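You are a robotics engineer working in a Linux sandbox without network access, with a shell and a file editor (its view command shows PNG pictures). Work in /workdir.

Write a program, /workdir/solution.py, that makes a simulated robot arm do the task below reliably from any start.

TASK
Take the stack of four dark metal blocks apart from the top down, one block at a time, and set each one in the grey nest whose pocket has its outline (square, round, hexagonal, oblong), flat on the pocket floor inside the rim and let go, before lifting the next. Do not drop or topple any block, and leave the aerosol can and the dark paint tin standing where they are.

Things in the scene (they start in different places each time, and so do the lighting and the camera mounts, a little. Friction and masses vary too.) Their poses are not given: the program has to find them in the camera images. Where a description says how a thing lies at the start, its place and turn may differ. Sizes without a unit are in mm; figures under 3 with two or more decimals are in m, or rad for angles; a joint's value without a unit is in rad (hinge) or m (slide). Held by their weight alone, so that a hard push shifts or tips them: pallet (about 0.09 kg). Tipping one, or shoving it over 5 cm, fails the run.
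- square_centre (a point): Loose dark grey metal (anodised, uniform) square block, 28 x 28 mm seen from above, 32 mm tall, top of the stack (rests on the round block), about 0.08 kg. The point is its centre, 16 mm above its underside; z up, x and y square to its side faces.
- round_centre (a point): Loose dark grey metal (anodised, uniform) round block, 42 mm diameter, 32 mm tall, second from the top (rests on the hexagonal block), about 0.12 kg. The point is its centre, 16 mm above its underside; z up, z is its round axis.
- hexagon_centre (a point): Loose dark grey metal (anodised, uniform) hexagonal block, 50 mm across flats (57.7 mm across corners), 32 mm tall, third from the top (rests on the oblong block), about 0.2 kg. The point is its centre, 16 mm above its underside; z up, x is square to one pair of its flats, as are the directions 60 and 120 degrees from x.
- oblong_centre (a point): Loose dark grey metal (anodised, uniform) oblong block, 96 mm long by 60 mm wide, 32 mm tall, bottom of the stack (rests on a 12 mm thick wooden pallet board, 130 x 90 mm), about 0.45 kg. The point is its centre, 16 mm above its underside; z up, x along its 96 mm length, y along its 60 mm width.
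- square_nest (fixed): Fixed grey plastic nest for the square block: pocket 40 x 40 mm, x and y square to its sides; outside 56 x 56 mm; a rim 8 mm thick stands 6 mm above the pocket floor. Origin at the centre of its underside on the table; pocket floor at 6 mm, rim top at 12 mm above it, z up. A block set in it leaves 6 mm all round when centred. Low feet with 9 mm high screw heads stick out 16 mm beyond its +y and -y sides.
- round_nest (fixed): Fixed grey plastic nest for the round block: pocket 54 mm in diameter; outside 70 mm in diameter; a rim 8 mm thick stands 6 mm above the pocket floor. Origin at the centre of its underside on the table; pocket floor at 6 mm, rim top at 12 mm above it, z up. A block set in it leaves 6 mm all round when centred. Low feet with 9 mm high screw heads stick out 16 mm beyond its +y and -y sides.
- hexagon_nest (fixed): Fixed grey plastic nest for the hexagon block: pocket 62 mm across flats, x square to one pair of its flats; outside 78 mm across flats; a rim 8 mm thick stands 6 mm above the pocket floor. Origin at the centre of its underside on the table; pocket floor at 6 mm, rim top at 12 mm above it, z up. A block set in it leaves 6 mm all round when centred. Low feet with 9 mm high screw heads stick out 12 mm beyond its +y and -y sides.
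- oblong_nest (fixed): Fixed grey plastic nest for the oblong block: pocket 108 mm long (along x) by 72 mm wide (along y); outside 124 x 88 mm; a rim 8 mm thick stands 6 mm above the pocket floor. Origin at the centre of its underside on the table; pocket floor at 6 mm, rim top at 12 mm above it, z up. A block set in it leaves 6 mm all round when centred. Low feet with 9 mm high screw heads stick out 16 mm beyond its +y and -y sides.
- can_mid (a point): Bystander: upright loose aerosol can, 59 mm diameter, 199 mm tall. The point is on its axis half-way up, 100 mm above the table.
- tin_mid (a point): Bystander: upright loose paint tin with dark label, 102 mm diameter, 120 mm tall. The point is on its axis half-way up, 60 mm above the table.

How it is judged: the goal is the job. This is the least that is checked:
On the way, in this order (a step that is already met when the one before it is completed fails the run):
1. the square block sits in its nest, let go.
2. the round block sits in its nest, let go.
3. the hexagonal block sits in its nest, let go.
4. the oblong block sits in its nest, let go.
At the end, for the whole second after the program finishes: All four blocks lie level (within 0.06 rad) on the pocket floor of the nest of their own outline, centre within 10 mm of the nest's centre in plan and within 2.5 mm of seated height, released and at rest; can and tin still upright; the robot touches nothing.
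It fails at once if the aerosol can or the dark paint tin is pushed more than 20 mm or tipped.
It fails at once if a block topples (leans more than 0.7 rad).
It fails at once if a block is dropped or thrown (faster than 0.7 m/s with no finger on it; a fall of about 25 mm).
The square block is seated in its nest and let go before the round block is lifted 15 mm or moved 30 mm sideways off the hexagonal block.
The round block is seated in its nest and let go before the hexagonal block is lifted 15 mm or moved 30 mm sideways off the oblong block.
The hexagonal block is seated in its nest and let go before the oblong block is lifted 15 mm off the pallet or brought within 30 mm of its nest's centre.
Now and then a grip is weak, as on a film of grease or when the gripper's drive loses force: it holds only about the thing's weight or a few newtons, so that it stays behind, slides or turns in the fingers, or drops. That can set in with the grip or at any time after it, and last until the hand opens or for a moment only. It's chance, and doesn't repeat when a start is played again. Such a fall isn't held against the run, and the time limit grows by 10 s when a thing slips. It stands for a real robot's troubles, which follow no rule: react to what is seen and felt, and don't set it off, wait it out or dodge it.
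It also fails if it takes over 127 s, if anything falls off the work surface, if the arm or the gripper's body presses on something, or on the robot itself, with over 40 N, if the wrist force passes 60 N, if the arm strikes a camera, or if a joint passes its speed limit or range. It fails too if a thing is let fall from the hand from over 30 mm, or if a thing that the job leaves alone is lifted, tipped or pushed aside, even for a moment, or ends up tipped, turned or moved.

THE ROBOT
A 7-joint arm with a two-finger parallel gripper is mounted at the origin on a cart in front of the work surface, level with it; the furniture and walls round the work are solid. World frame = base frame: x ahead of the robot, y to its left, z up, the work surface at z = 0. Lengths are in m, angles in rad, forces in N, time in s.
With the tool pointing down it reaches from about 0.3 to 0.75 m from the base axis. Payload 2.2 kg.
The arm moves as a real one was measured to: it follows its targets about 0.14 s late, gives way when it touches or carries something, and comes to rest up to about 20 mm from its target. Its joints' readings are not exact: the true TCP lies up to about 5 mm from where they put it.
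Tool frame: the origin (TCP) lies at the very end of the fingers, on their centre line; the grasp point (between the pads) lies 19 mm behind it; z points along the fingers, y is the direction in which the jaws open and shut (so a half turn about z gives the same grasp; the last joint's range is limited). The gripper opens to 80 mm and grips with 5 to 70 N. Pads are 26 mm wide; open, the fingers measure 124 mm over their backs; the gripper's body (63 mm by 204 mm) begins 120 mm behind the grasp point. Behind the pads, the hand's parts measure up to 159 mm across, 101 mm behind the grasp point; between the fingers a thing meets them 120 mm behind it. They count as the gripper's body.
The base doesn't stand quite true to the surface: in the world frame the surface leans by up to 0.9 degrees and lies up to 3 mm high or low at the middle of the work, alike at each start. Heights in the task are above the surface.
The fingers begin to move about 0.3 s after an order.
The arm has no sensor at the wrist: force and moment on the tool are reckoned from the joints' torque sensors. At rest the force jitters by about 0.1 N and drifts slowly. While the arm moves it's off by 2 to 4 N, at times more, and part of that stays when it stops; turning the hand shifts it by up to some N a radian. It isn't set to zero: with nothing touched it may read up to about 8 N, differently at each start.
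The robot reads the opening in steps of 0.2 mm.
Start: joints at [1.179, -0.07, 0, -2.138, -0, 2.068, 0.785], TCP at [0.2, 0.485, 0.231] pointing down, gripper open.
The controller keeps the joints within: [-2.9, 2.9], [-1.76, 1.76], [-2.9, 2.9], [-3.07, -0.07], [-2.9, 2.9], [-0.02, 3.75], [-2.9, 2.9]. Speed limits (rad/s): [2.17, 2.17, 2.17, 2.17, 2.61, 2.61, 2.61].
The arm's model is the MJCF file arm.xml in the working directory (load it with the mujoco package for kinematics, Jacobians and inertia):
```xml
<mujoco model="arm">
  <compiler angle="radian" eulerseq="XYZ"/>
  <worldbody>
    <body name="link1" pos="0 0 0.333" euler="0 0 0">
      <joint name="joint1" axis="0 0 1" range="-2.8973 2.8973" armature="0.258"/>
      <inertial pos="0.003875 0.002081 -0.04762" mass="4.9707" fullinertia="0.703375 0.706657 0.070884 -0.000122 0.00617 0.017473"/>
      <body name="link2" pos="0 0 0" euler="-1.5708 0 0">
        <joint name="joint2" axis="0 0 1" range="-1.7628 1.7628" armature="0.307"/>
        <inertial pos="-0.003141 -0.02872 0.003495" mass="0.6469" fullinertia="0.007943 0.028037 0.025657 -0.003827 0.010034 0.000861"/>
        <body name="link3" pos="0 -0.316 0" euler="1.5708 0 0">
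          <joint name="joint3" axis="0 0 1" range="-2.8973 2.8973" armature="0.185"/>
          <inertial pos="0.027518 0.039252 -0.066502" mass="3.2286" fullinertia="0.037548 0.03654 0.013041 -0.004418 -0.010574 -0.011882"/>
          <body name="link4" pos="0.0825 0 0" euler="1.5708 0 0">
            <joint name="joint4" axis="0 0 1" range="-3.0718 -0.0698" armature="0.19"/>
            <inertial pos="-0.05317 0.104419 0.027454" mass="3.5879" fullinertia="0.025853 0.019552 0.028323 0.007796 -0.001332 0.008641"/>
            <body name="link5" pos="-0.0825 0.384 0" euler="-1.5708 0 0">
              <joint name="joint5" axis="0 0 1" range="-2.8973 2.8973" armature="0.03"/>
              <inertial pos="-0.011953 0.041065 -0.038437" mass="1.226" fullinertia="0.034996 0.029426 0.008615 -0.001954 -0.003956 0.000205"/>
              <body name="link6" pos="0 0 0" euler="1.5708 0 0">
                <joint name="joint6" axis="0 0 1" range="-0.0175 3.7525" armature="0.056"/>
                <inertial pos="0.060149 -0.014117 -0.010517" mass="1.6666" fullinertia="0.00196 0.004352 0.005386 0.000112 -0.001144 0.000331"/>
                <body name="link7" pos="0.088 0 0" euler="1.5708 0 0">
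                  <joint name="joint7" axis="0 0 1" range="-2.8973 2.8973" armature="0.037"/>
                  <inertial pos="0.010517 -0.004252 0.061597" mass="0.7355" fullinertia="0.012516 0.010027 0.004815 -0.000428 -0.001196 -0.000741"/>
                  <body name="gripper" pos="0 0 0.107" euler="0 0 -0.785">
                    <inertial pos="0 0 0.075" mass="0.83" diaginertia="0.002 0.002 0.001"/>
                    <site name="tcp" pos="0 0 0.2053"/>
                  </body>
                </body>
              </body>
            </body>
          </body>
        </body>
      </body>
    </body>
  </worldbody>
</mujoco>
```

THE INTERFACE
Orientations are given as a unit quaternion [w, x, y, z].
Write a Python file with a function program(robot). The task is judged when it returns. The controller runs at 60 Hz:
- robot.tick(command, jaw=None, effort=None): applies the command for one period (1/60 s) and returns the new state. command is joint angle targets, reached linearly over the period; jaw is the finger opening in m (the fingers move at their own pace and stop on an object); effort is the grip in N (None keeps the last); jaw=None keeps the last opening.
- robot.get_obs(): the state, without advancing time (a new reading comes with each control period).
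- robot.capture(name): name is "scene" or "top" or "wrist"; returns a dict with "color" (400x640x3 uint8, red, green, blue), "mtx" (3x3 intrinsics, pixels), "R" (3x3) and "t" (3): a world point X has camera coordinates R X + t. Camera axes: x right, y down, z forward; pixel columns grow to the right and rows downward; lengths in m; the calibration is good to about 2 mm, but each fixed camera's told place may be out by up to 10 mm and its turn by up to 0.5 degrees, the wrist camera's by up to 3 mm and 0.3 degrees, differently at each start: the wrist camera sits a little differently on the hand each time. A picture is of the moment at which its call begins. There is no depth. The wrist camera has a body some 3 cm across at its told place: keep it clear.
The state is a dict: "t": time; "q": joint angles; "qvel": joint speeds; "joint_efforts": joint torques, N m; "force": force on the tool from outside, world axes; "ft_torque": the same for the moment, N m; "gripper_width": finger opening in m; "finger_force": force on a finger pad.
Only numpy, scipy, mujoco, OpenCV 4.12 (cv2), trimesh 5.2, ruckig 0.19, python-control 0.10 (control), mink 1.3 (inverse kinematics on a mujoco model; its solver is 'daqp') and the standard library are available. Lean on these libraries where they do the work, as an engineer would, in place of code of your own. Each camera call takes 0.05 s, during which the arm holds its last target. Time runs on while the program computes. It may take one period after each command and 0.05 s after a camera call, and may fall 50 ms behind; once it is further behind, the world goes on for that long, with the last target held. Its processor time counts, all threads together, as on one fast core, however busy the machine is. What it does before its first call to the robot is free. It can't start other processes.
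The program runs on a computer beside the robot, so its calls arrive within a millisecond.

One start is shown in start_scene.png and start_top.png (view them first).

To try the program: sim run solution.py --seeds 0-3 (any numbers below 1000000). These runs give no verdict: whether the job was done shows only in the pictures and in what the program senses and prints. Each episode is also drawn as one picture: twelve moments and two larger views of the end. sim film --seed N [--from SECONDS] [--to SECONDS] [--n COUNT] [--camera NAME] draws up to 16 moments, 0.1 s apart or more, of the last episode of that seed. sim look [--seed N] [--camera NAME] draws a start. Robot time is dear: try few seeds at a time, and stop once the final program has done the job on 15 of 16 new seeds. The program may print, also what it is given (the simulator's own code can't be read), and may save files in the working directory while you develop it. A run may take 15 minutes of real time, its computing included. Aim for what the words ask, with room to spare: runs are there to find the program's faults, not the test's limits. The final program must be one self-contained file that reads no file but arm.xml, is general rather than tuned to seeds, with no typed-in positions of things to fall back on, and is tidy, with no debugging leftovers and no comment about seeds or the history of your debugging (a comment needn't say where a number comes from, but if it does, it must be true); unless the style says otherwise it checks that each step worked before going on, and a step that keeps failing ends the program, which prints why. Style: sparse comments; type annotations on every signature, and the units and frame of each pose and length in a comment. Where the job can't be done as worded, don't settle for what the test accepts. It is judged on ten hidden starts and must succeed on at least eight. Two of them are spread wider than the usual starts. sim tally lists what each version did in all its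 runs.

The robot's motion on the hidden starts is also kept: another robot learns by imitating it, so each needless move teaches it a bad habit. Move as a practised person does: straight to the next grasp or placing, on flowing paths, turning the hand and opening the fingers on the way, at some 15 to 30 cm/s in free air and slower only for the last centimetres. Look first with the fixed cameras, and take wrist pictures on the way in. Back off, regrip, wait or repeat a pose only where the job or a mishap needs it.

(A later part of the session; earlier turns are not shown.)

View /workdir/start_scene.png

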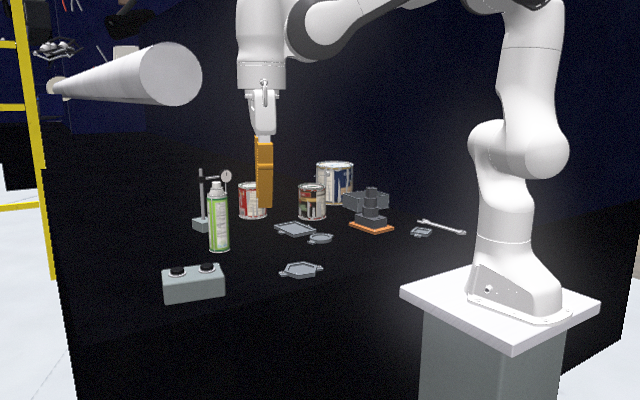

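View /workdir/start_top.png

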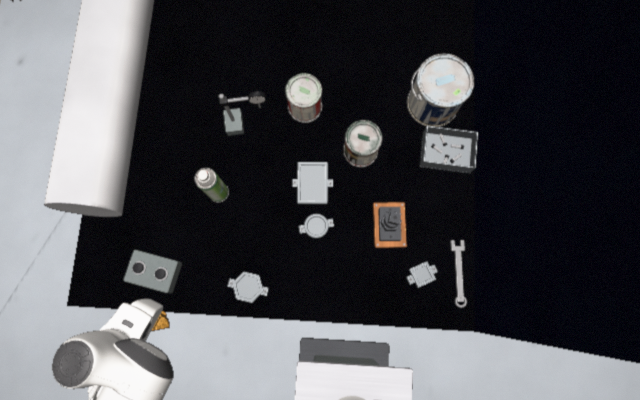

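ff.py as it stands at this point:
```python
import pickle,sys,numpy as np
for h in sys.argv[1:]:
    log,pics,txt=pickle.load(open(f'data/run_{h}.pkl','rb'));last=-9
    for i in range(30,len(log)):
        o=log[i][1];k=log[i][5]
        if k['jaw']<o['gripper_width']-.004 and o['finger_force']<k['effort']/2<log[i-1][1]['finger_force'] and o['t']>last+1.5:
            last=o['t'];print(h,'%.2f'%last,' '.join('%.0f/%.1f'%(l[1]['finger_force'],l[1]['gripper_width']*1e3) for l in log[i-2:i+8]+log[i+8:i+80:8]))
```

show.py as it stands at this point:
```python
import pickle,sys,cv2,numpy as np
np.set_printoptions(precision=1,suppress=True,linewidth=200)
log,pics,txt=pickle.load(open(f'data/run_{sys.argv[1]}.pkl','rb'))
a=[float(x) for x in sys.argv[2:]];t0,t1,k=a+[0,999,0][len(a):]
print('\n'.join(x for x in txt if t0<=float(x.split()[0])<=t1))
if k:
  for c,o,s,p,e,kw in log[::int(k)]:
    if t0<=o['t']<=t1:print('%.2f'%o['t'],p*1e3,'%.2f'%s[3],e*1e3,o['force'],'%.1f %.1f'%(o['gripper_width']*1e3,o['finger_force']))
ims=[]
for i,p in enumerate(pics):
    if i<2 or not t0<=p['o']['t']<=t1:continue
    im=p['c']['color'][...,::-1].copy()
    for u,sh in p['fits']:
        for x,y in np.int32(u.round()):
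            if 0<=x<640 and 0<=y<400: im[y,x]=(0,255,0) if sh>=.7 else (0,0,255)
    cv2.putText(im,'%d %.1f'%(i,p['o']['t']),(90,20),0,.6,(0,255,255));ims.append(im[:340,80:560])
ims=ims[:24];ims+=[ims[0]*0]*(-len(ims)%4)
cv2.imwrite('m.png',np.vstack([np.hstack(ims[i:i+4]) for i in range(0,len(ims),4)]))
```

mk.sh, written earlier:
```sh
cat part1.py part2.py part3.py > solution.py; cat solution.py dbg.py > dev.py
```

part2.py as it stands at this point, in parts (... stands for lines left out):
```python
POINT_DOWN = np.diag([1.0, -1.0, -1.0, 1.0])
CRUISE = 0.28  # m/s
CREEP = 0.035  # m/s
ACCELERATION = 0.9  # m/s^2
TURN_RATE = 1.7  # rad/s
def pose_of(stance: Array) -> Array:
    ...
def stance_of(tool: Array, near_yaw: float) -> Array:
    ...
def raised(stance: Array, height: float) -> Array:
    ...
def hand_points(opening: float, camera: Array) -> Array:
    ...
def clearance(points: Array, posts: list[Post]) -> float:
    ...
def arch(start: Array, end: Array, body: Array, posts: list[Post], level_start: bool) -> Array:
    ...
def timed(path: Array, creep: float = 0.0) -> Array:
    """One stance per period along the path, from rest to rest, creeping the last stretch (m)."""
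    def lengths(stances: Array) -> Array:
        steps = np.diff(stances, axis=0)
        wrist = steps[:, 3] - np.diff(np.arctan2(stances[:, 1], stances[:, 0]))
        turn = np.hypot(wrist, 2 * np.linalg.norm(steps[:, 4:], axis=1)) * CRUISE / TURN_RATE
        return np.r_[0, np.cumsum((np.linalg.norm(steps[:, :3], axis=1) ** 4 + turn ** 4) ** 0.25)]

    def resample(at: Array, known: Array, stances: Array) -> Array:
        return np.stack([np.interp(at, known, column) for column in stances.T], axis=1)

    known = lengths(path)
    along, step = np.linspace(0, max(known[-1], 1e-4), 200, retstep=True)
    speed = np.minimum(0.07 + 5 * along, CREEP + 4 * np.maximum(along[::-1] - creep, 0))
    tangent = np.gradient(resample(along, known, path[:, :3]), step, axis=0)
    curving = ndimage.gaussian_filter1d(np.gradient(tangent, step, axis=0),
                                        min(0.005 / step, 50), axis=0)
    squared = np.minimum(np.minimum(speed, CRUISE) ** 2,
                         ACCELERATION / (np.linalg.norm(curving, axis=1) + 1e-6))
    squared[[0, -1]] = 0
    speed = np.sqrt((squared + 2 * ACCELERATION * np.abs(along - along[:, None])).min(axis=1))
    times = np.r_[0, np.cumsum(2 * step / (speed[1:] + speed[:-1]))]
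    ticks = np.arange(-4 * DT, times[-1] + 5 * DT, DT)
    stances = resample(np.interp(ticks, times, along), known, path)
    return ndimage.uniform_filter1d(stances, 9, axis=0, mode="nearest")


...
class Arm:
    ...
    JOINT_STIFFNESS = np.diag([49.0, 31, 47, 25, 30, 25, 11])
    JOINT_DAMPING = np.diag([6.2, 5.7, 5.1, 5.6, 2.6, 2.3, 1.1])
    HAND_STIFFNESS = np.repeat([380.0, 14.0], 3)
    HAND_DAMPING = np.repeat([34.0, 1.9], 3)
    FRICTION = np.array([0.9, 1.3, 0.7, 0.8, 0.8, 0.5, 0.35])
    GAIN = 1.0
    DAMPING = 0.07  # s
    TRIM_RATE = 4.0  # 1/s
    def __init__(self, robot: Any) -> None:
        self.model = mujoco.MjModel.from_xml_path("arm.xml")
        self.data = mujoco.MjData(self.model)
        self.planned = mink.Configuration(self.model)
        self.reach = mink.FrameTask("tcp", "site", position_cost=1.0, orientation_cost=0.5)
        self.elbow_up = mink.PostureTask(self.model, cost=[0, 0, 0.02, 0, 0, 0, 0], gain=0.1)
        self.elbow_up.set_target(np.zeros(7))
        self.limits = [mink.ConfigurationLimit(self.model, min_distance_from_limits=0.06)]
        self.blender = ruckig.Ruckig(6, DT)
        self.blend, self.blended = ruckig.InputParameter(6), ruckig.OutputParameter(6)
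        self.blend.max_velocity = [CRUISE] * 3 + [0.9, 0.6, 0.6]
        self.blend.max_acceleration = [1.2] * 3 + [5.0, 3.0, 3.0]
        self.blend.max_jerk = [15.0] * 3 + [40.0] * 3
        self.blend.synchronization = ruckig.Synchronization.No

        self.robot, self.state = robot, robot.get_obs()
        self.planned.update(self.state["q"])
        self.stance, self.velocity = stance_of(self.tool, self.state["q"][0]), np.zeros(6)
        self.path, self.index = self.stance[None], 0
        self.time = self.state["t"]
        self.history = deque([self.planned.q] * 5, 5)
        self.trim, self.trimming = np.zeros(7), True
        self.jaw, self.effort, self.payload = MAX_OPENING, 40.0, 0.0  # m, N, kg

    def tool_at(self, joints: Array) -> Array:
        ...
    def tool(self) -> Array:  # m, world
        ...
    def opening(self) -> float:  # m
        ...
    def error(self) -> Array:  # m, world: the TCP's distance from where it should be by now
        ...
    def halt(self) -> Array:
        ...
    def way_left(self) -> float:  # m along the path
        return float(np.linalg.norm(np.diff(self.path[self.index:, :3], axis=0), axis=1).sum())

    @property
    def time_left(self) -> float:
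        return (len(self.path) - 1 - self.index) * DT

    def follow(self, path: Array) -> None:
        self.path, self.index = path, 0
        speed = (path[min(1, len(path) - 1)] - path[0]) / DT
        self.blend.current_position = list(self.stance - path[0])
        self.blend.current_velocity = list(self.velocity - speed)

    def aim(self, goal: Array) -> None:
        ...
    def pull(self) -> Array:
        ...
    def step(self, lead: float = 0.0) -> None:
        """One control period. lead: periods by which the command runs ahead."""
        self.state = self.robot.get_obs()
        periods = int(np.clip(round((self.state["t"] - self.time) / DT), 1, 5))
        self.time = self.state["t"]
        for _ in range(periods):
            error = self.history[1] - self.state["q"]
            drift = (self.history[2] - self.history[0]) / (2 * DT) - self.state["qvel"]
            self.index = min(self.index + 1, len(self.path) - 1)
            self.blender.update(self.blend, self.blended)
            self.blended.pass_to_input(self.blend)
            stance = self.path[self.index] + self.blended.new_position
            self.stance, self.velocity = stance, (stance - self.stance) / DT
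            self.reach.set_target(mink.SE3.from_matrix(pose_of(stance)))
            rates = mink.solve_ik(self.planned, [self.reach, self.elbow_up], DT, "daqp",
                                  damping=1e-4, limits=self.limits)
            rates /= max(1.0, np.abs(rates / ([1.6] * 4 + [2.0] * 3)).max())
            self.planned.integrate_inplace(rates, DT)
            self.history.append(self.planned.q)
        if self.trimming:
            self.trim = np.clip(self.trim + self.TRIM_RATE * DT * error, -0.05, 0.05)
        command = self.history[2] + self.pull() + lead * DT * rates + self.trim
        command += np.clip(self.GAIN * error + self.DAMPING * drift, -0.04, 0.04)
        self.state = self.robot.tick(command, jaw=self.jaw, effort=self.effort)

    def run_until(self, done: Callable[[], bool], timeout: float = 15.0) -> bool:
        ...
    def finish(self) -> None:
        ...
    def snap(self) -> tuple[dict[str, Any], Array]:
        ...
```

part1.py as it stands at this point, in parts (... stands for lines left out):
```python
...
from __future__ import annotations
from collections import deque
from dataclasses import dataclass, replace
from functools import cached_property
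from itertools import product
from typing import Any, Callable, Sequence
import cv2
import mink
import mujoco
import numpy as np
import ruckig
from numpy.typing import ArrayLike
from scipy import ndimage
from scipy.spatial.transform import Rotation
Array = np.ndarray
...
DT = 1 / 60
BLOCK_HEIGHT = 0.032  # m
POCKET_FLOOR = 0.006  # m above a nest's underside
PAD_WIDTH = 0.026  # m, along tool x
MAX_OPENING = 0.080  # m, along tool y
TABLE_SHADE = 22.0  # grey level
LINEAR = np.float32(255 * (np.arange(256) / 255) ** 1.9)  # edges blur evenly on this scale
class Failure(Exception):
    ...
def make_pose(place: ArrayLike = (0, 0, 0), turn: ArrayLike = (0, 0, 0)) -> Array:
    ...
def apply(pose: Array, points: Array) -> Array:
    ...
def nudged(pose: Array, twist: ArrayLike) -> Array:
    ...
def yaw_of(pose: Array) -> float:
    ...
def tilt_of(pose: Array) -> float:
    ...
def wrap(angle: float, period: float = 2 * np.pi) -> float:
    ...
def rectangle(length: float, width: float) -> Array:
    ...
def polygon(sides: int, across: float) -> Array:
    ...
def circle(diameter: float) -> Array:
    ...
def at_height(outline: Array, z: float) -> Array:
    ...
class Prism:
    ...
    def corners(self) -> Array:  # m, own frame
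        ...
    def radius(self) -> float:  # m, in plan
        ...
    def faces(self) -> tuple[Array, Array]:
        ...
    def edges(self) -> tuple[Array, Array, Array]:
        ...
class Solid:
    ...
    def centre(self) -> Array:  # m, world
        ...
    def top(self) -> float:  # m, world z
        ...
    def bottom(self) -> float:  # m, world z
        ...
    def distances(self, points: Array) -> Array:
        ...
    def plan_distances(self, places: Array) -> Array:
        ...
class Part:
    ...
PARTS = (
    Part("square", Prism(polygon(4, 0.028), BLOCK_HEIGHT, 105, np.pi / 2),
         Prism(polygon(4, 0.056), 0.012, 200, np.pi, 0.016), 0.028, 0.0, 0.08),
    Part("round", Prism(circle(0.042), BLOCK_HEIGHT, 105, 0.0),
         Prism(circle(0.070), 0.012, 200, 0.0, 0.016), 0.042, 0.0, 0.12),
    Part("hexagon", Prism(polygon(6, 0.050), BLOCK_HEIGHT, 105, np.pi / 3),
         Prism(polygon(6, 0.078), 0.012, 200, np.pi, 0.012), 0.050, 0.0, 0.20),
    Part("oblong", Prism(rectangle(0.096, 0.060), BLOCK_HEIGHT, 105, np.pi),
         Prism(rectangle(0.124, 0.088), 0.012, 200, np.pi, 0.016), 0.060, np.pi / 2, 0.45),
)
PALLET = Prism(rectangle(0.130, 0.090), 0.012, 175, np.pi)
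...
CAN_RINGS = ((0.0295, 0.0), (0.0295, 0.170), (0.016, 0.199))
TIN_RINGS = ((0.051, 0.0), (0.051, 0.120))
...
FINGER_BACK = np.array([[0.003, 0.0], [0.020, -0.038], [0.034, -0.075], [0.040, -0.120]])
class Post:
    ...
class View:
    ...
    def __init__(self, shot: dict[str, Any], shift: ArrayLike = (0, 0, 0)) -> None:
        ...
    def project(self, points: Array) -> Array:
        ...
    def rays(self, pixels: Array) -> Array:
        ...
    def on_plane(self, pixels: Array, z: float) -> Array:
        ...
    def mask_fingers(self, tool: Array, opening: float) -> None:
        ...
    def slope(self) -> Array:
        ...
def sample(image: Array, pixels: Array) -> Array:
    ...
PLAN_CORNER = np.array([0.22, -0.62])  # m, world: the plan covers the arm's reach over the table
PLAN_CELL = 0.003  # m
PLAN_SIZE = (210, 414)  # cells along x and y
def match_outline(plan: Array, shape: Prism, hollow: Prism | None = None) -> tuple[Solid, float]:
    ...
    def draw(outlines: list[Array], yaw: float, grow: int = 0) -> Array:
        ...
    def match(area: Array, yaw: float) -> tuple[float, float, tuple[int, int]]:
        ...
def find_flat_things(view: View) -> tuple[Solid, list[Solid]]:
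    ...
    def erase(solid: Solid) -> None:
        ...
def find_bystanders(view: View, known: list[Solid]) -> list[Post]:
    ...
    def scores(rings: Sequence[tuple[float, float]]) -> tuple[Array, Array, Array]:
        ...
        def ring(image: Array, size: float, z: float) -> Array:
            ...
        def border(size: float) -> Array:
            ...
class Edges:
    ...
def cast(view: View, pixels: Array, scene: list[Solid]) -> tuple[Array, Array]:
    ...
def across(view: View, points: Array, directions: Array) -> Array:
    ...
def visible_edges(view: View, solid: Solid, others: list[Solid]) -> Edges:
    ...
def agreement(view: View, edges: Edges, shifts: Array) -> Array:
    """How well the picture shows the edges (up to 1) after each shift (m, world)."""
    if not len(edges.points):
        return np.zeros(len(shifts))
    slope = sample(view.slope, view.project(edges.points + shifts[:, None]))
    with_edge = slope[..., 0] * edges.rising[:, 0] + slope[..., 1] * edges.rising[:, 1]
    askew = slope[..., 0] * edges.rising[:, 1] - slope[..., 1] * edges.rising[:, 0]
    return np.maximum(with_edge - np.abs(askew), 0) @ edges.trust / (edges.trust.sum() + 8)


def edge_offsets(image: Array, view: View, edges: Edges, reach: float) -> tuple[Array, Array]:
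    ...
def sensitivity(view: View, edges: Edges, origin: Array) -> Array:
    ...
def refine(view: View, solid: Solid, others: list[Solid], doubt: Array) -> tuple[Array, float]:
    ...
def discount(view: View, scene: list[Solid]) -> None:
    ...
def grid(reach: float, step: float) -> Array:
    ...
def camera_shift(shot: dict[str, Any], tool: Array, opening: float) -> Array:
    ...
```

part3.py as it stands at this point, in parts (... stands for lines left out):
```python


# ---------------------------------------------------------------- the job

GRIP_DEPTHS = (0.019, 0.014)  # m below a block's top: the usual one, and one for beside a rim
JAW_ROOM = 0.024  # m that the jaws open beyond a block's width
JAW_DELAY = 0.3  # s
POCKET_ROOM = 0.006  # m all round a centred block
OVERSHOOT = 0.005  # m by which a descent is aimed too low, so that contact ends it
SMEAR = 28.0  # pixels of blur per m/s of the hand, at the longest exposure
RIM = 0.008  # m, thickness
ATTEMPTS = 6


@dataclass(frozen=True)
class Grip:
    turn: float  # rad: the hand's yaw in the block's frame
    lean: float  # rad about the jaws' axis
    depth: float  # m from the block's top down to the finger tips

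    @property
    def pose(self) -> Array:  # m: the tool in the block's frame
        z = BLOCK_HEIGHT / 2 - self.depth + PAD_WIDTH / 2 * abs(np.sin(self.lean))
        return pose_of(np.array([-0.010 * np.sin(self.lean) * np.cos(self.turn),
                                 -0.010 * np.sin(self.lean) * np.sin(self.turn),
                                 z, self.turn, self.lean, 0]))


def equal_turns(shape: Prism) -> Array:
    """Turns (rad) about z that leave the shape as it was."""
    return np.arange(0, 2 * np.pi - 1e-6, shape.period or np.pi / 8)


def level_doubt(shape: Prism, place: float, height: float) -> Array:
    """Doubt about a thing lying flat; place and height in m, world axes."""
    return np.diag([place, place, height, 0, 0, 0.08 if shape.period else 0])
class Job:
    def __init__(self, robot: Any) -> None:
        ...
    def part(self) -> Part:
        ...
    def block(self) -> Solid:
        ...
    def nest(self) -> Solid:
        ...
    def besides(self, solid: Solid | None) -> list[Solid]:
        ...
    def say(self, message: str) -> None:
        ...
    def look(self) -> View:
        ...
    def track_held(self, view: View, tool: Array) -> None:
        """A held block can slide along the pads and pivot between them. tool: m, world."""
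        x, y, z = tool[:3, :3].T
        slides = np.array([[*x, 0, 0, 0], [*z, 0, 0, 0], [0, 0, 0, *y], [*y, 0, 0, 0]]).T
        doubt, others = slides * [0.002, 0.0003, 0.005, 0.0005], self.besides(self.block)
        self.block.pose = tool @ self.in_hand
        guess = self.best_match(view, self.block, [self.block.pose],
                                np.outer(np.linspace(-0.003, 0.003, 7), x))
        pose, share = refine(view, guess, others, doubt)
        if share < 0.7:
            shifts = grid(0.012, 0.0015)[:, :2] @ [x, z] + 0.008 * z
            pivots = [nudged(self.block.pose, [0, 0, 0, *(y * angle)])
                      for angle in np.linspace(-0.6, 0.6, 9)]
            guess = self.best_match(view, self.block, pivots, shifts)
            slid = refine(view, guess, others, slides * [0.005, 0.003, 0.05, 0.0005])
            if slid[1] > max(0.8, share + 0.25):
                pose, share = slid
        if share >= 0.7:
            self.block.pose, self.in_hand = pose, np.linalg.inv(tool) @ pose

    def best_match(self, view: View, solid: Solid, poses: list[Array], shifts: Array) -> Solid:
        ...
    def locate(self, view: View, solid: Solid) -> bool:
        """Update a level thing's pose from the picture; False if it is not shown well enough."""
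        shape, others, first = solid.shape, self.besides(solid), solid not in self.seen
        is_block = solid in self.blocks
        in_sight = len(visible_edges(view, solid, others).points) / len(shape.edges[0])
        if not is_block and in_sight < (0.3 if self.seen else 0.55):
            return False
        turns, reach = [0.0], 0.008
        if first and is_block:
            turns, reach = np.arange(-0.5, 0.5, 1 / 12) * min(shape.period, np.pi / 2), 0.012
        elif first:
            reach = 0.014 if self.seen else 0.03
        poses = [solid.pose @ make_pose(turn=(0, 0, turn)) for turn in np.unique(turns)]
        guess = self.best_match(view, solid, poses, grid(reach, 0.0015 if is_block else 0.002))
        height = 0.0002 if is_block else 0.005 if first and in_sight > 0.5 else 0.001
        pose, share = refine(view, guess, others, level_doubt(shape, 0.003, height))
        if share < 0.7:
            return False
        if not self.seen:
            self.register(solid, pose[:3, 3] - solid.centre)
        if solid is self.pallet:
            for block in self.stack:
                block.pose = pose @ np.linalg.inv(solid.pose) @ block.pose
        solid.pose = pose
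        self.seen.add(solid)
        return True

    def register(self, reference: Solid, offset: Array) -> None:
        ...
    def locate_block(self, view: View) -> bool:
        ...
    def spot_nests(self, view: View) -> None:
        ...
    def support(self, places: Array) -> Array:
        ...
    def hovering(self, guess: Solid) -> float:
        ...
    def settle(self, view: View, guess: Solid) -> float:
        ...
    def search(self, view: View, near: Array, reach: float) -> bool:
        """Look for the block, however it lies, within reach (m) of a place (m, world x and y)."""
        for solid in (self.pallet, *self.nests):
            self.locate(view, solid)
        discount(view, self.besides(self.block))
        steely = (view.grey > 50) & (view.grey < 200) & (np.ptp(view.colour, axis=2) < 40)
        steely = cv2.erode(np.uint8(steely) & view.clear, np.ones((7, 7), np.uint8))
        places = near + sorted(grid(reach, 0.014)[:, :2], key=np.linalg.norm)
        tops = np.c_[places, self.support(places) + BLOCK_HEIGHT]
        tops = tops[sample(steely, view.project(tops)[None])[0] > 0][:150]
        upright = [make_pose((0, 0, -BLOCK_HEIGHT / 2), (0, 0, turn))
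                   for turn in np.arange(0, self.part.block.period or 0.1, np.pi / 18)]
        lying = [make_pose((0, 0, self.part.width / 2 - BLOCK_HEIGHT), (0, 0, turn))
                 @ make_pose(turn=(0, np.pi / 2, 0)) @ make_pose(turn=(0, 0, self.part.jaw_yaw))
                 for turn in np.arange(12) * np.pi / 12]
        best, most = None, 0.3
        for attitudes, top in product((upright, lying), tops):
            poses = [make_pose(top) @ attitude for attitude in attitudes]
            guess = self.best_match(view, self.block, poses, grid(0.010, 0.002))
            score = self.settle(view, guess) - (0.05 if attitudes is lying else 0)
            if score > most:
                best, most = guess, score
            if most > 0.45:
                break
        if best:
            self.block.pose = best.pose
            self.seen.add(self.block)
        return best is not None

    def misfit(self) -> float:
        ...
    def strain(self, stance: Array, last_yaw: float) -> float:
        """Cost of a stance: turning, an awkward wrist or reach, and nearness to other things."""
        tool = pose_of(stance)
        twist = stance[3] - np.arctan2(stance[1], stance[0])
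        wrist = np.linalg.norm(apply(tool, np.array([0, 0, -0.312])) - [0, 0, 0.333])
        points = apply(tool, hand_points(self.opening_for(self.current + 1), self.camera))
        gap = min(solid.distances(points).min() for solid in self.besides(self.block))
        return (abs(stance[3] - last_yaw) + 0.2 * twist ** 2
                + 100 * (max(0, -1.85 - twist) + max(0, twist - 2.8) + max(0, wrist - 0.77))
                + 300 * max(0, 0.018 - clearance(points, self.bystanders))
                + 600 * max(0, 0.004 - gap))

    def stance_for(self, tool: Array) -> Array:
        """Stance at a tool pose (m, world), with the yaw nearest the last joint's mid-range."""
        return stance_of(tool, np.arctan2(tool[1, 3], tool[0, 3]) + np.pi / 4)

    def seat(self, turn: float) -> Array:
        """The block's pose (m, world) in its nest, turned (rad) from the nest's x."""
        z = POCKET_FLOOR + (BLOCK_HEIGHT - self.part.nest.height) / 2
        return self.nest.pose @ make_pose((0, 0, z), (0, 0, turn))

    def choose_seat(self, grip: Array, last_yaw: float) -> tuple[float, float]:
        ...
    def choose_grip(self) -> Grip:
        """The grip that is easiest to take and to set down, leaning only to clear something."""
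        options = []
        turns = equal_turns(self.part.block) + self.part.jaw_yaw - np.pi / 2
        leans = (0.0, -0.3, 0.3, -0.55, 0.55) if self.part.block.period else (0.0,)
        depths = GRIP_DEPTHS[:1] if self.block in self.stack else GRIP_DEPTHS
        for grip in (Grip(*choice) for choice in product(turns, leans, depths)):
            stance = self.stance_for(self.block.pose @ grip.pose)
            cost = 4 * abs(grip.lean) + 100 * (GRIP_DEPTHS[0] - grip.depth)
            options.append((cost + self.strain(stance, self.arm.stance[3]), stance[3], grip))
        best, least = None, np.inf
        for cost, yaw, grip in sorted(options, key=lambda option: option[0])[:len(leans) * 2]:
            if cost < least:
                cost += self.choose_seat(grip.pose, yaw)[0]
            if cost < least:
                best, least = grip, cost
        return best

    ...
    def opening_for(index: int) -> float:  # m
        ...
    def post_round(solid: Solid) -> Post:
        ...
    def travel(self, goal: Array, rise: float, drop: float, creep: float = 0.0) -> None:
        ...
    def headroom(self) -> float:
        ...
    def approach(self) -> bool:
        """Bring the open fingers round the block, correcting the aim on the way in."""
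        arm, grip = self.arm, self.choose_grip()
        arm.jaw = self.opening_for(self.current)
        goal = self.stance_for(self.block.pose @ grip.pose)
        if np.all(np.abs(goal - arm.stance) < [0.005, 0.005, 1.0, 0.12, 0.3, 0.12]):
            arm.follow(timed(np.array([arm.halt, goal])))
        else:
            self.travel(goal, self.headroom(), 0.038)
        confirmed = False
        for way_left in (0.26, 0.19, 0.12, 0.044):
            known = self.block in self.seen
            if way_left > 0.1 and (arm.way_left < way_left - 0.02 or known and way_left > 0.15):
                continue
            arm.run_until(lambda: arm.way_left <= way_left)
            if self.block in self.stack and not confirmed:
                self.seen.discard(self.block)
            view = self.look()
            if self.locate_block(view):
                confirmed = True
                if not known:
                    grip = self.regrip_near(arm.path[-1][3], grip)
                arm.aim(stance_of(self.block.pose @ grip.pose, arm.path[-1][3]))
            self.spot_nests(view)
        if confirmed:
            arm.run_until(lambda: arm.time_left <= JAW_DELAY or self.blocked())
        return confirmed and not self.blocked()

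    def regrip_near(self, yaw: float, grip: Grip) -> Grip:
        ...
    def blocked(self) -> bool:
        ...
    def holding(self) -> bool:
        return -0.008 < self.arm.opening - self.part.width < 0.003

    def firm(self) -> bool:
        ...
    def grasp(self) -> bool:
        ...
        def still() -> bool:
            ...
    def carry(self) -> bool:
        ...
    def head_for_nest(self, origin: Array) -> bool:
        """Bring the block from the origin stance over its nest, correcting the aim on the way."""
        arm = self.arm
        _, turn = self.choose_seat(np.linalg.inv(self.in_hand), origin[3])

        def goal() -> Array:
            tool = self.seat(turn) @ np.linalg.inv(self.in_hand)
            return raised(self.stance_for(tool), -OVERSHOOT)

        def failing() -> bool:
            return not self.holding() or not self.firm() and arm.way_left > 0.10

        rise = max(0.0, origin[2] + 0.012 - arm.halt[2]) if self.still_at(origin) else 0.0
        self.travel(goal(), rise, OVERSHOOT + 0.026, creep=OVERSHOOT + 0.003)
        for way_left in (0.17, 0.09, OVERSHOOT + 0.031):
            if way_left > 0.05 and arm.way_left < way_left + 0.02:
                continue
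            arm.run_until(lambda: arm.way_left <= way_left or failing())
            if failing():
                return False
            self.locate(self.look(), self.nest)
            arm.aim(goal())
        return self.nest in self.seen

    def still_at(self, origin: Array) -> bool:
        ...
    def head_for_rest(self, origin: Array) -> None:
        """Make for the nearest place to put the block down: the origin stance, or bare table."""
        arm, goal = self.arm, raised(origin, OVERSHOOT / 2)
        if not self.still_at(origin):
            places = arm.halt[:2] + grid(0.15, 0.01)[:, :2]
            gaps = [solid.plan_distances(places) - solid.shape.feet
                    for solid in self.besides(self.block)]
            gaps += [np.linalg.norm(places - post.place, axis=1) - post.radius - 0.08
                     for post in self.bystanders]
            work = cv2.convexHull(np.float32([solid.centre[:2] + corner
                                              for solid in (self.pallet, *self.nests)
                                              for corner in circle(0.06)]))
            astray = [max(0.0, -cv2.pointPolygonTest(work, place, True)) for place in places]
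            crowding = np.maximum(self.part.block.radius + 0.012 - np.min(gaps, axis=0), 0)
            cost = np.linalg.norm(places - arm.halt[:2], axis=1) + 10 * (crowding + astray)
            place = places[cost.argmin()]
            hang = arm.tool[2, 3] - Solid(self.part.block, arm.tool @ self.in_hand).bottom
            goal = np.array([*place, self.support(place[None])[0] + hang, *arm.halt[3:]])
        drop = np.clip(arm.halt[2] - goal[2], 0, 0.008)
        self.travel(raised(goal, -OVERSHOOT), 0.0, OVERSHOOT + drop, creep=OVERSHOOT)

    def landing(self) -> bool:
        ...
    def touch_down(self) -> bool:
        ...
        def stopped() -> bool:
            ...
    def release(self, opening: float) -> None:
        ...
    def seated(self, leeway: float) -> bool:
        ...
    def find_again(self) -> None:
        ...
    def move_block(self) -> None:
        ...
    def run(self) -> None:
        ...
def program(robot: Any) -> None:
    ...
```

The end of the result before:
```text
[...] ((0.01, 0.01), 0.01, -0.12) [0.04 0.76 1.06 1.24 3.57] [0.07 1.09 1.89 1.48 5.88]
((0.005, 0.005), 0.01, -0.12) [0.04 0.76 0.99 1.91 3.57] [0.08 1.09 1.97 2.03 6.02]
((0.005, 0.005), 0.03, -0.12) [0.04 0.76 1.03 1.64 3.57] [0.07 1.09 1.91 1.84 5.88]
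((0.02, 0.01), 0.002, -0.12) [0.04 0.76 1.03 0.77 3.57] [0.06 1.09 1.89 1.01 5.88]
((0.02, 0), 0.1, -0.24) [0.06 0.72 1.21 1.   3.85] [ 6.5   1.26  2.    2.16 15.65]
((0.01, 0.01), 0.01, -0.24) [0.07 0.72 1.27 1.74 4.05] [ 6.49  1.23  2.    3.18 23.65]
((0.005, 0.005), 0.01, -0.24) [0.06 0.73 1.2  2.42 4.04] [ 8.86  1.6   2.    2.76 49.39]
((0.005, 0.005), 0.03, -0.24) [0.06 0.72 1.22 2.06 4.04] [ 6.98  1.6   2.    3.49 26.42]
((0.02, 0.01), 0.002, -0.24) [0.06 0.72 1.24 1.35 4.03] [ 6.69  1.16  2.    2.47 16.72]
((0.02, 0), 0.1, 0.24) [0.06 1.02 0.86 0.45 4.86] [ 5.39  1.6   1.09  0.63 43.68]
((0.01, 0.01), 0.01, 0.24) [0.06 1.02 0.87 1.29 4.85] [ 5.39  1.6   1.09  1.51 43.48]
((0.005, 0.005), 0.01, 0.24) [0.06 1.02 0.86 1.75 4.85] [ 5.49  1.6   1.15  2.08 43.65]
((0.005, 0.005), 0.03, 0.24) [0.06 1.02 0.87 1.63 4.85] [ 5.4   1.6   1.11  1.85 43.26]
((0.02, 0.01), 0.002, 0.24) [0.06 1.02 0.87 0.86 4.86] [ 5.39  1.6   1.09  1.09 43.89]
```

```bash
cd /workdir; python - <<'E'
def rep(s,a,b):
    assert a in s,a
    return s.replace(a,b)
s=open('part2.py').read()
s=rep(s,"    squared = np.minimum(np.minimum(speed, CRUISE) ** 2,","    cruise = CRUISE / (1 + 2 * np.abs(path[:, 4:]).max())  # a leaning hand works the wrist harder\n    squared = np.minimum(np.minimum(speed, cruise) ** 2,")
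s=rep(s,"            self.index = min(self.index + 1, len(self.path) - 1)\n","            if self.haste <= 1:\n                self.index = min(self.index + 1, len(self.path) - 1)\n")
s=rep(s,"            rates /= max(1.0, np.abs(rates / ([1.6] * 4 + [2.0] * 3)).max())\n","            self.haste = np.abs(rates / self.JOINT_SPEEDS).max()\n            rates /= max(1.0, self.haste)\n")
s=rep(s,"    GAIN =","    JOINT_SPEEDS = np.repeat([1.6, 2.0], [4, 3])  # rad/s\n    GAIN =")
s=rep(s,"        self.time = self.state[\"t\"]\n        self.history","        self.haste = 0.0  # joint speed asked for, as a share of JOINT_SPEEDS\n        self.time = self.state[\"t\"]\n        self.history")
s=rep(s,'''    def follow(self''','''    @property
    def on_course(self) -> bool:
        """Whether the last change of aim has all but been worked off."""
        return bool(np.all(np.abs(self.blend.current_position) < np.repeat([0.003, 0.05], 3)))

    def follow(self''')
open('part2.py','w').write(s)

s=open('part1.py').read()
s=rep(s,"edges.trust.sum() + 8","edges.trust.sum() + 12")
open('part1.py','w').write(s)

s=open('part3.py').read()
a=s.index("    lean: float  # rad about");b=s.index("def equal_turns")
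s=s[:a]+'''    depth: float  # m from the block's top down to the finger tips
    offset: float  # m from the block's centre, along the pads
    lean: float  # rad about the jaws' axis

    @property
    def pose(self) -> Array:  # m: the tool in the block's frame
        z = BLOCK_HEIGHT / 2 - self.depth + PAD_WIDTH / 2 * abs(np.sin(self.lean))
        return pose_of(np.array([self.offset * np.cos(self.turn), self.offset * np.sin(self.turn),
                                 z, self.turn, self.lean, 0]))


'''+s[b:]
s=rep(s,"JAW_ROOM =","MAX_LEAN = 0.36  # rad\n# Offsets (m) and leans (rad) that take the hand ever further to one end of the oblong block.\nSIDESTEPS = np.array([[0.014, 0], [0.027, 0], [0.027, 0.12], [0.027, 0.24], [0.027, MAX_LEAN]])\nJAW_ROOM =")
a=s.index("        \"\"\"The grip that is easiest");b=s.index("        best, least = None")
s=s[:a]+'''        """The grip that is easiest to take and to set down, off centre only to clear something."""
        turns = equal_turns(self.part.block) + self.part.jaw_yaw - np.pi / 2
        depths = GRIP_DEPTHS[:1] if self.block in self.stack else GRIP_DEPTHS
        sidesteps = [(0.0, 0.0)]
        if self.part is PARTS[-1]:
            sidesteps += [*SIDESTEPS, *-SIDESTEPS]
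        options = []
        for turn, depth, sidestep in product(turns, depths, sidesteps):
            grip = Grip(turn, depth, *sidestep)
            stance = self.stance_for(self.block.pose @ grip.pose)
            cost = 40 * abs(grip.offset) + 25 * grip.lean ** 2 + 100 * (GRIP_DEPTHS[0] - depth)
            options.append((cost + self.strain(stance, self.arm.stance[3]), stance[3], grip))
'''+s[b:]
s=rep(s,"[:len(leans) * 2]","[:len(sidesteps) + 2]")
s=rep(s,"0.018 - clearance","0.016 - clearance")
a=s.index("        in_sight = len(");b=s.index("        pose, share = refine(view, guess, others, level_doubt(shape")
s=s[:a]+'''        if is_block:
            turns = np.unique(np.arange(-6, 6) / 12 * min(shape.period, np.pi / 2))
            poses = [solid.pose @ make_pose(turn=(0, 0, turn)) for turn in turns]
            guess, height = self.best_match(view, solid, poses, grid(0.012, 0.0015)), 0.0002
            if len(visible_edges(view, guess, others).points) < 30:
                return False
        else:
            in_sight = len(visible_edges(view, solid, others).points) / len(shape.edges[0])
            if in_sight < (0.3 if self.seen else 0.55):
                return False
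            reach = 0.03 if not self.seen else 0.014 if first else 0.008
            guess = self.best_match(view, solid, [solid.pose], grid(reach, 0.002))
            height = 0.005 if not self.seen else 0.002 if view.smear < 4 else 0.0005
'''+s[b:]
s=rep(s,'''            if self.block in self.stack and not confirmed:
                self.seen.discard(self.block)
''','')
s=rep(s,"0.12, 0.044)","0.12, 0.041)").replace("OVERSHOOT + 0.031","OVERSHOOT + 0.028")
s=rep(s,"arm.time_left <= JAW_DELAY or self.blocked()","arm.time_left <= JAW_DELAY and arm.on_course or self.blocked()")
s=rep(s,'''            tool = self.seat(turn) @ np.linalg.inv(self.in_hand)
            return raised(self.stance_for(tool), -OVERSHOOT)
''','''            return raised(self.stance_to_rest(self.seat(turn)), -OVERSHOOT)
''')
s=rep(s,'''            hang = arm.tool[2, 3] - Solid(self.part.block, arm.tool @ self.in_hand).bottom
            goal = np.array([*place, self.support(place[None])[0] + hang, *arm.halt[3:]])
''','''            centre = (*place, self.support(place[None])[0] + BLOCK_HEIGHT / 2)
            yaw = yaw_of(pose_of(arm.halt) @ self.in_hand)
            goal = self.stance_to_rest(make_pose(centre, (0, 0, yaw)))
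''')
s=rep(s,'''    def seat(self''','''    def stance_to_rest(self, pose: Array) -> Array:
        """Stance that rests the held block at a level pose (m, world), as near as leaning allows."""
        stance = self.stance_for(pose @ np.linalg.inv(self.in_hand))
        stance[4:] = np.clip(stance[4:], -MAX_LEAN, MAX_LEAN)
        held = Solid(self.part.block, pose_of(stance) @ self.in_hand)
        stance[:3] += pose[:3, 3] - [*held.centre[:2], held.bottom + BLOCK_HEIGHT / 2]
        return stance

    def seat(self''')
s=rep(s,"[*y, 0, 0, 0]]).T","[*y, 0, 0, 0],\n                           [0, 0, 0, *z]]).T")
s=rep(s,"        doubt, others = slides * [0.002, 0.0003, 0.005, 0.0005], self.besides(self.block)","        doubt, others = slides * [0.002, 0.0003, 0.005, 0.0005, 0.005], self.besides(self.block)")
s=rep(s,"[0.005, 0.003, 0.05, 0.0005]","[0.005, 0.003, 0.05, 0.0005, 0.005]")
s=rep(s,"self.part.width < 0.003","self.part.width < 0.0015")
s=rep(s,"if most > 0.45","if most > 0.42").replace("None, 0.3\n","None, 0.27\n")
s=rep(s,"SMEAR = 28.0  # pixels of blur per m/s of the hand, at the longest exposure","SMEAR = 28.0  # pixels of blur to allow for per m/s of the hand")
open('part3.py','w').write(s)
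E
sh mk.sh; for s in 10 15-22; do sim run dev.py --seeds $s | grep -v drawn; done
```

```text
seed 10: ran (24.52 s, 0.18 s of it while the program computed)
  peaks (forces smoothed over 0.04 s; joint_speed as a share of its limit): {'wrist_N': 7.42, 'joint_speed': 0.74}
  printed:
          [ 0.4 -0.2]      misfit 0.4 proud -0.6/-0.4 tilt 0.008   5.3 s  square block: seated
          [ 0.6 -0.2]      misfit 0.8 proud -0.8/-0.2 tilt 0.006   9.7 s  round block: seated
          [0.1 0.8]      misfit 0.9 proud -0.6/-0.5 tilt 0.006  15.2 s  hexagon block: seated
          [ 5.  -0.3]      misfit 1.3 proud 0.3/0.1 tilt 0.004  22.3 s  oblong block: seated
    maxerr [5.5 5.7 4.9] log 501530
1 run
seed 15: ran (24.24 s, 0.17 s of it while the program computed)
  peaks (forces smoothed over 0.04 s; joint_speed as a share of its limit): {'wrist_N': 9.51, 'joint_speed': 0.5}
  printed:
          [-0.5 -0.1]      misfit 0.9 proud 1.1/-1.1 tilt 0.013   6.5 s  square block: seated
          [-1.3 -0.8]      misfit 1.9 proud 0.6/-0.8 tilt 0.003  11.8 s  round block: seated
          [-1.5 -1.8]      misfit 2.5 proud 0.6/-1.1 tilt 0.019  16.6 s  hexagon block: seated
          [-2.5 -0.9]      misfit 2.9 proud 0.7/-0.4 tilt 0.017  22.1 s  oblong block: seated
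    maxerr [5.4 4.3 5.5] log f7d1ad
seed 16: ran (25.44 s, 0.19 s of it while the program computed)
  peaks (forces smoothed over 0.04 s; joint_speed as a share of its limit): {'wrist_N': 9.72, 'joint_speed': 0.43}
  printed:
          [ 0.9 -0.6]      misfit 0.6 proud -1.7/0.5 tilt 0.033   6.7 s  square block: seated
          [ 0.4 -0.1]      misfit 0.4 proud -0.6/-0.5 tilt 0.006  11.4 s  round block: seated
     14.1 s  hexagon block: put down on the way
          search True 1 [(0.57, 0.0)] [ 559.1 -126.9   59.5]
          [ 0.2 -0.8]      misfit 0.7 proud -0.4/-1.3 tilt 0.008  17.6 s  hexagon block: seated
          [ 0.2 -0.7]      misfit 0.7 proud -1.0/-0.6 tilt 0.012  23.2 s  oblong block: seated
    maxerr [6.  5.9 5.3] log 36be12
seed 17: ran (23.93 s, 0.12 s of it while the program computed)
  peaks (forces smoothed over 0.04 s; joint_speed as a share of its limit): {'wrist_N': 7.86, 'joint_speed': 0.52}
  printed:
          [ 0.8 -0.5]      misfit 0.7 proud -0.8/-1.5 tilt 0.006   6.2 s  square block: seated
          [ 0.8 -0.1]      misfit 0.9 proud -0.3/-0.4 tilt 0.004  10.9 s  round block: seated
          [0.1 0.2]      misfit 0.5 proud -0.7/0.2 tilt 0.018  16.1 s  hexagon block: seated
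          [ 0.7 -0.1]      misfit 0.4 proud -0.6/-0.3 tilt 0.008  21.8 s  oblong block: seated
    maxerr [5.2 6.  5.2] log 6947a1
seed 18: ran (26.04 s, 0.14 s of it while the program computed)
  peaks (forces smoothed over 0.04 s; joint_speed as a share of its limit): {'wrist_N': 7.99, 'joint_speed': 0.53}
  printed:
          [ 0.1 -0.7]      misfit 0.7 proud -2.2/-1.5 tilt 0.011   6.7 s  square block: seated
          [-0.  -0.6]      misfit 0.5 proud -0.7/-0.7 tilt 0.007  11.5 s  round block: seated
          [ 0.2 -0.3]      misfit 0.1 proud -1.3/-0.5 tilt 0.015  17.3 s  hexagon block: seated
          [ 0.1 -1.4]      misfit 1.4 proud -1.0/-0.8 tilt 0.015  23.9 s  oblong block: seated
    maxerr [6.2 5.2 6.9] log 891b65
seed 19: ran (25.03 s, 0.12 s of it while the program computed)
  peaks (forces smoothed over 0.04 s; joint_speed as a share of its limit): {'wrist_N': 10.06, 'joint_speed': 0.51}
  printed:
          [1.  1.5]      misfit 1.5 proud -1.2/0.2 tilt 0.021   5.0 s  square block: seated
          [-0.2 -0. ]      misfit 0.4 proud -0.1/-0.5 tilt 0.004   9.6 s  round block: seated
     12.5 s  hexagon block: put down on the way
          search True 1 [(0.51, 0.0)] [444.8 289.   56.2]
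          [-0.5  2. ]      misfit 2.1 proud 0.2/0.0 tilt 0.006  17.1 s  hexagon block: seated
          [1.9 0.2]      misfit 1.8 proud -0.3/-0.1 tilt 0.002  22.9 s  oblong block: seated
    maxerr [5.4 6.2 5.2] log 185805
seed 20: ran (23.12 s, 0.16 s of it while the program computed)
  peaks (forces smoothed over 0.04 s; joint_speed as a share of its limit): {'wrist_N': 8.15, 'joint_speed': 0.44}
  printed:
          [ 0.8 -0.2]      misfit 0.8 proud -1.6/-0.3 tilt 0.009   6.3 s  square block: seated
          [ 0.4 -0.3]      misfit 0.7 proud -0.5/-0.7 tilt 0.003  11.2 s  round block: seated
          [-0.1 -0.1]      misfit 0.1 proud -0.8/-0.0 tilt 0.002  15.9 s  hexagon block: seated
          [ 0.2 -1.3]      misfit 1.5 proud -0.4/-0.2 tilt 0.003  20.9 s  oblong block: seated
    maxerr [5.  5.4 4.8] log 712ba1
seed 21: ran (23.57 s, 0.12 s of it while the program computed)
  peaks (forces smoothed over 0.04 s; joint_speed as a share of its limit): {'wrist_N': 6.21, 'joint_speed': 0.54}
  printed:
          [ 0.3 -0.4]      misfit 0.2 proud -2.6/0.2 tilt 0.010   5.6 s  square block: seated
          [1.6 0.4]      misfit 1.8 proud -1.8/0.3 tilt 0.005  10.9 s  round block: seated
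          [0.4 0.3]      misfit 0.5 proud -2.5/0.0 tilt 0.018  15.8 s  hexagon block: seated
          [-0.6 -0.1]      misfit 1.2 proud -1.5/-0.3 tilt 0.008  21.4 s  oblong block: seated
    maxerr [5.2 5.9 5.9] log adf6cf
seed 22: ran (22.28 s, 0.13 s of it while the program computed)
  peaks (forces smoothed over 0.04 s; joint_speed as a share of its limit): {'wrist_N': 9.76, 'joint_speed': 0.54}
  printed:
          [ 0.2 -0. ]      misfit 0.1 proud -0.3/-0.6 tilt 0.007   5.7 s  square block: seated
          [ 0.4 -0.1]      misfit 0.4 proud -0.4/-0.4 tilt 0.002  10.2 s  round block: seated
          [ 0.3 -0.8]      misfit 0.9 proud 0.5/-1.1 tilt 0.009  14.9 s  hexagon block: seated
          [-0.2  0.2]      misfit 0.5 proud 5.3/0.6 tilt 0.003  20.1 s  oblong block: seated
    maxerr [5.4 5.1 6.1] log be8b42
8 run
```

```bash
cd /workdir; python ff.py be8b42 36be12 185805; python show.py be8b42 18.2 20.2 4; cat > inj.py <<'E'

_str=Job.stance_to_rest;_tdn=Job.touch_down
def _s(s,p):
    st=_str(s,p)
    if s.current not in s.__dict__.setdefault('_done',set()):
        a=s.current*2.1+round(s.pallet.centre[0]*10)*1.3;st[:2]+=(.012,.02,.014,.016)[s.current]*np.array([np.cos(a),np.sin(a)])
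    return st
def _t(s): s._done.add(s.current);return _tdn(s)
Job.stance_to_rest=_s;Job.touch_down=_t
E
cat dev.py inj.py > dev2.py; sim run dev2.py --seeds 20-21 | grep -v drawn
```

```text
36be12 13.75 25/47.7 18/48.3 16/48.5 14/48.7 14/48.7 14/48.7 13/48.7 13/48.7 13/48.7 13/48.7 13/48.7 13/48.7 13/48.7 13/48.8 13/48.8 0/58.1 0/70.9 0/74.0 0/74.0
185805 12.08 18/48.5 17/48.5 17/48.5 16/48.5 16/48.5 16/48.5 16/48.5 16/48.3 16/48.3 16/48.1 16/48.1 16/48.3 16/48.5 16/48.7 16/48.7 2/50.0 0/61.0 0/73.4 0/74.0
18.77 pic23 r57 n89 sh0.95 [469.8 267.4  72.2] yaw0.357 tilt0.007 inhand [-0.5  0.  -2.8] -0.001
18.77 pic23 r76 n22 sh1.00 [345.2 323.2   0.9] yaw0.312 tilt0.000 inhand [-0.7 -0.2 -3. ] 0.006
19.05 pic24 r57 n96 sh0.96 [398.2 298.4  67.2] yaw0.333 tilt0.003 inhand [-0.7 -0.2 -3. ] 0.006
19.33 pic25 r57 n95 sh0.54 [346.3 321.7  47. ] yaw0.314 tilt0.008 inhand [-0.6 -0.2 -3.1] 0.008
19.33 pic25 r57 n95 sh0.77 [345.4 321.   41.5] yaw0.314 tilt0.017 inhand [-0.6 -0.2 -3.1] 0.008
19.33 pic25 r76 n39 sh1.00 [345.8 322.8   1.4] yaw0.309 tilt0.000 inhand [-0.6 -0.2 -3.1] 0.008
20.17 pic26 r76 n47 sh1.00 [345.8 322.6   1.7] yaw0.309 tilt0.000
20.17 pic26 r57 n92 sh0.85 [345.4 322.3  18.3] yaw0.312 tilt0.003
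18.23 [606.5 207.5  55.8] 0.40 [ 4.9 -2.6 -1.6] [ 1.7 -2.2 -8.3] 57.7 49.0
18.30 [589.6 215.3  59.8] 0.39 [ 4.7 -2.2 -1.1] [ 1.6 -2.1 -8.6] 57.7 49.0
18.37 [572.3 223.1  62.6] 0.39 [ 4.2 -1.8 -1. ] [-0.3 -2.7 -8.8] 57.7 49.0
18.43 [555.2 230.5  64.6] 0.38 [ 3.9 -1.8 -1.1] [ 0.1 -0.1 -9.9] 57.7 49.0
18.50 [538.2 237.7  66.2] 0.38 [ 3.8 -2.2 -1.2] [  1.4  -3.1 -11. ] 57.7 49.0
18.57 [521.4 244.8  67.4] 0.37 [ 3.9 -2.6 -1.2] [  2.1  -4.5 -10.2] 57.7 49.0
18.63 [504.5 252.2  68.4] 0.36 [ 4.  -2.8 -1.1] [ -0.4  -2.8 -11.4] 57.7 49.0
18.70 [487.5 259.8  68.9] 0.36 [ 4.  -2.8 -0.9] [ 0.3 -1.2 -7.9] 57.7 49.0
18.77 [470.5 267.5  69.1] 0.35 [ 4.  -2.7 -0.7] [ -2.2  -3.  -10.5] 57.7 49.0
18.88 [440.4 280.7  68.4] 0.34 [ 3.3 -2.  -0.2] [  0.3  -2.7 -10.1] 57.7 49.0
18.95 [424.2 287.5  67.3] 0.33 [ 3.9 -2.6 -0. ] [  0.7  -2.1 -10.3] 57.7 49.0
19.02 [407.4 294.8  65.4] 0.33 [ 4.1 -2.8  0.1] [  0.   -2.3 -10.6] 57.7 49.0
19.13 [377.9 307.8  60. ] 0.32 [ 3.4 -2.7  0.3] [-1.3 -0.5 -7.5] 57.0 45.4
19.20 [363.7 314.1  56. ] 0.31 [ 2.6 -2.2  1.1] [-2.6 -0.8 -9.1] 56.4 49.0
19.27 [353.  318.6  50.6] 0.31 [ 1.2 -1.9  1.2] [ -4.2  -1.6 -10.3] 56.2 49.0
19.33 [346.7 321.2  44.3] 0.31 [-0.4 -1.5  1.7] [-2.3 -0.2 -9.7] 56.2 49.0
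19.45 [344.6 322.3  32.2] 0.31 [-1.8 -0.6  1.6] [-1.7 -0.4 -8.1] 56.2 49.0
19.52 [345.3 322.   26.8] 0.31 [-1.4 -0.9  1.2] [ -1.3  -0.5 -10.3] 56.2 49.0
19.58 [345.6 321.8  22.7] 0.31 [-1.  -1.1  1.1] [-0.9 -1.2 -9.4] 56.2 49.0
19.65 [345.8 321.7  19.6] 0.31 [-0.8 -1.2  1. ] [-5.9 -2.8  5.4] 56.2 49.0
19.72 [346.4 322.4  19.6] 0.31 [-0.3 -0.7  3. ] [-3.  -1.8 -3.9] 56.2 49.0
19.78 [346.6 322.6  19.3] 0.31 [ 0.1 -0.3  5.1] [-5.3 -2.9  6.1] 56.4 49.0
19.85 [346.7 322.7  19.5] 0.31 [ 0.1 -0.3  6. ] [-4.4 -2.4 -2. ] 56.4 49.0
19.92 [346.4 322.4  19.6] 0.31 [-0.  -0.4  3.8] [-2.2 -0.8 -6.1] 56.2 49.0
19.98 [346.3 322.3  19.6] 0.31 [-0.2 -0.6  1.3] [-2.  -0.8 -5.1] 56.2 49.0
20.05 [346.3 322.3  19.6] 0.31 [-0.3 -0.6  1. ] [-2.1 -0.8 -5.4] 57.7 20.0
20.12 [346.2 322.3  19.5] 0.31 [-0.3 -0.6  1. ] [-3.  -1.6 -4.5] 62.5 0.0
seed 20: ran (38.88 s, 0.17 s of it while the program computed)
  peaks (forces smoothed over 0.04 s; joint_speed as a share of its limit): {'wrist_N': 10.25, 'joint_speed': 0.48}
  printed:
          [ 9.6 -2.4]      misfit 10.0 proud 4.4/-1.3 tilt 0.004   6.0 s  square block: not seated
          search True 2 [(0.46, 0.23), (0.0, 0.0)] [ 456.4 -157.9   25. ]
          [0.6 0.3]      misfit 0.7 proud -0.2/-0.2 tilt 0.004  10.5 s  square block: seated
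          [-17.3 -11.7]      misfit 21.3 proud 1.0/3.0 tilt 0.015  15.4 s  round block: not seated
          search True 1 [(0.49, 0.0)] [ 549.9 -128.6   26.6]
          [-0.4 -0.4]      misfit 0.7 proud -2.6/-0.5 tilt 0.005  19.6 s  round block: seated
          [-0.7 11.4]      misfit 12.8 proud 4.7/0.2 tilt 0.052  24.1 s  hexagon block: not seated
          search True 1 [(0.48, 0.15)] [410.5 160.7  25.6]
          [ 1.2 -0.5]      misfit 1.4 proud -0.2/-0.5 tilt 0.007  28.0 s  hexagon block: seated
          [  3.6 -14.8]      misfit 15.8 proud 5.6/1.6 tilt 0.063  32.9 s  oblong block: not seated
          search True 1 [(0.53, 0.13)] [466.  362.   23.7]
          [ 0.5 -1. ]      misfit 1.1 proud 0.2/-0.2 tilt 0.005  36.7 s  oblong block: seated
    maxerr [5.2 5.3 6.6] log 712ba1
seed 21: ran (36.92 s, 0.18 s of it while the program computed)
  peaks (forces smoothed over 0.04 s; joint_speed as a share of its limit): {'wrist_N': 8.16, 'joint_speed': 0.54}
  printed:
          [  3.2 -11.1]      misfit 11.9 proud 3.0/2.1 tilt 0.027   5.4 s  square block: not seated
          search True 1 [(0.6, 0.26)] [382.8 419.5  22.6]
          [ 0.4 -0.7]      misfit 0.6 proud 0.2/-1.7 tilt 0.011  10.0 s  square block: seated
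          [-19.4   6.4]      misfit 20.8 proud 5.6/3.5 tilt 0.015  14.8 s  round block: not seated
          search True 1 [(0.56, 0.0)] [689.4 -16.3  24.6]
          [ 0.5 -0. ]      misfit 0.4 proud -0.6/-0.7 tilt 0.004  18.9 s  round block: seated
     22.1 s  hexagon block: put down on the way
          search True 1 [(0.66, 0.0)] [598.3 284.6  56.6]
          [0.1 0.8]      misfit 0.9 proud -1.1/-0.2 tilt 0.018  25.6 s  hexagon block: seated
          [ -3.7 -14.8]      misfit 17.2 proud 4.1/1.9 tilt 0.083  30.9 s  oblong block: not seated
          search True 2 [(0.65, 0.11), (0.0, 0.05)] [554. -89.  27.]
          [ 0.1 -0.8]      misfit 0.8 proud 0.7/-0.5 tilt 0.010  34.7 s  oblong block: seated
    maxerr [5.7 6.1 5.8] log adf6cf
2 run
```

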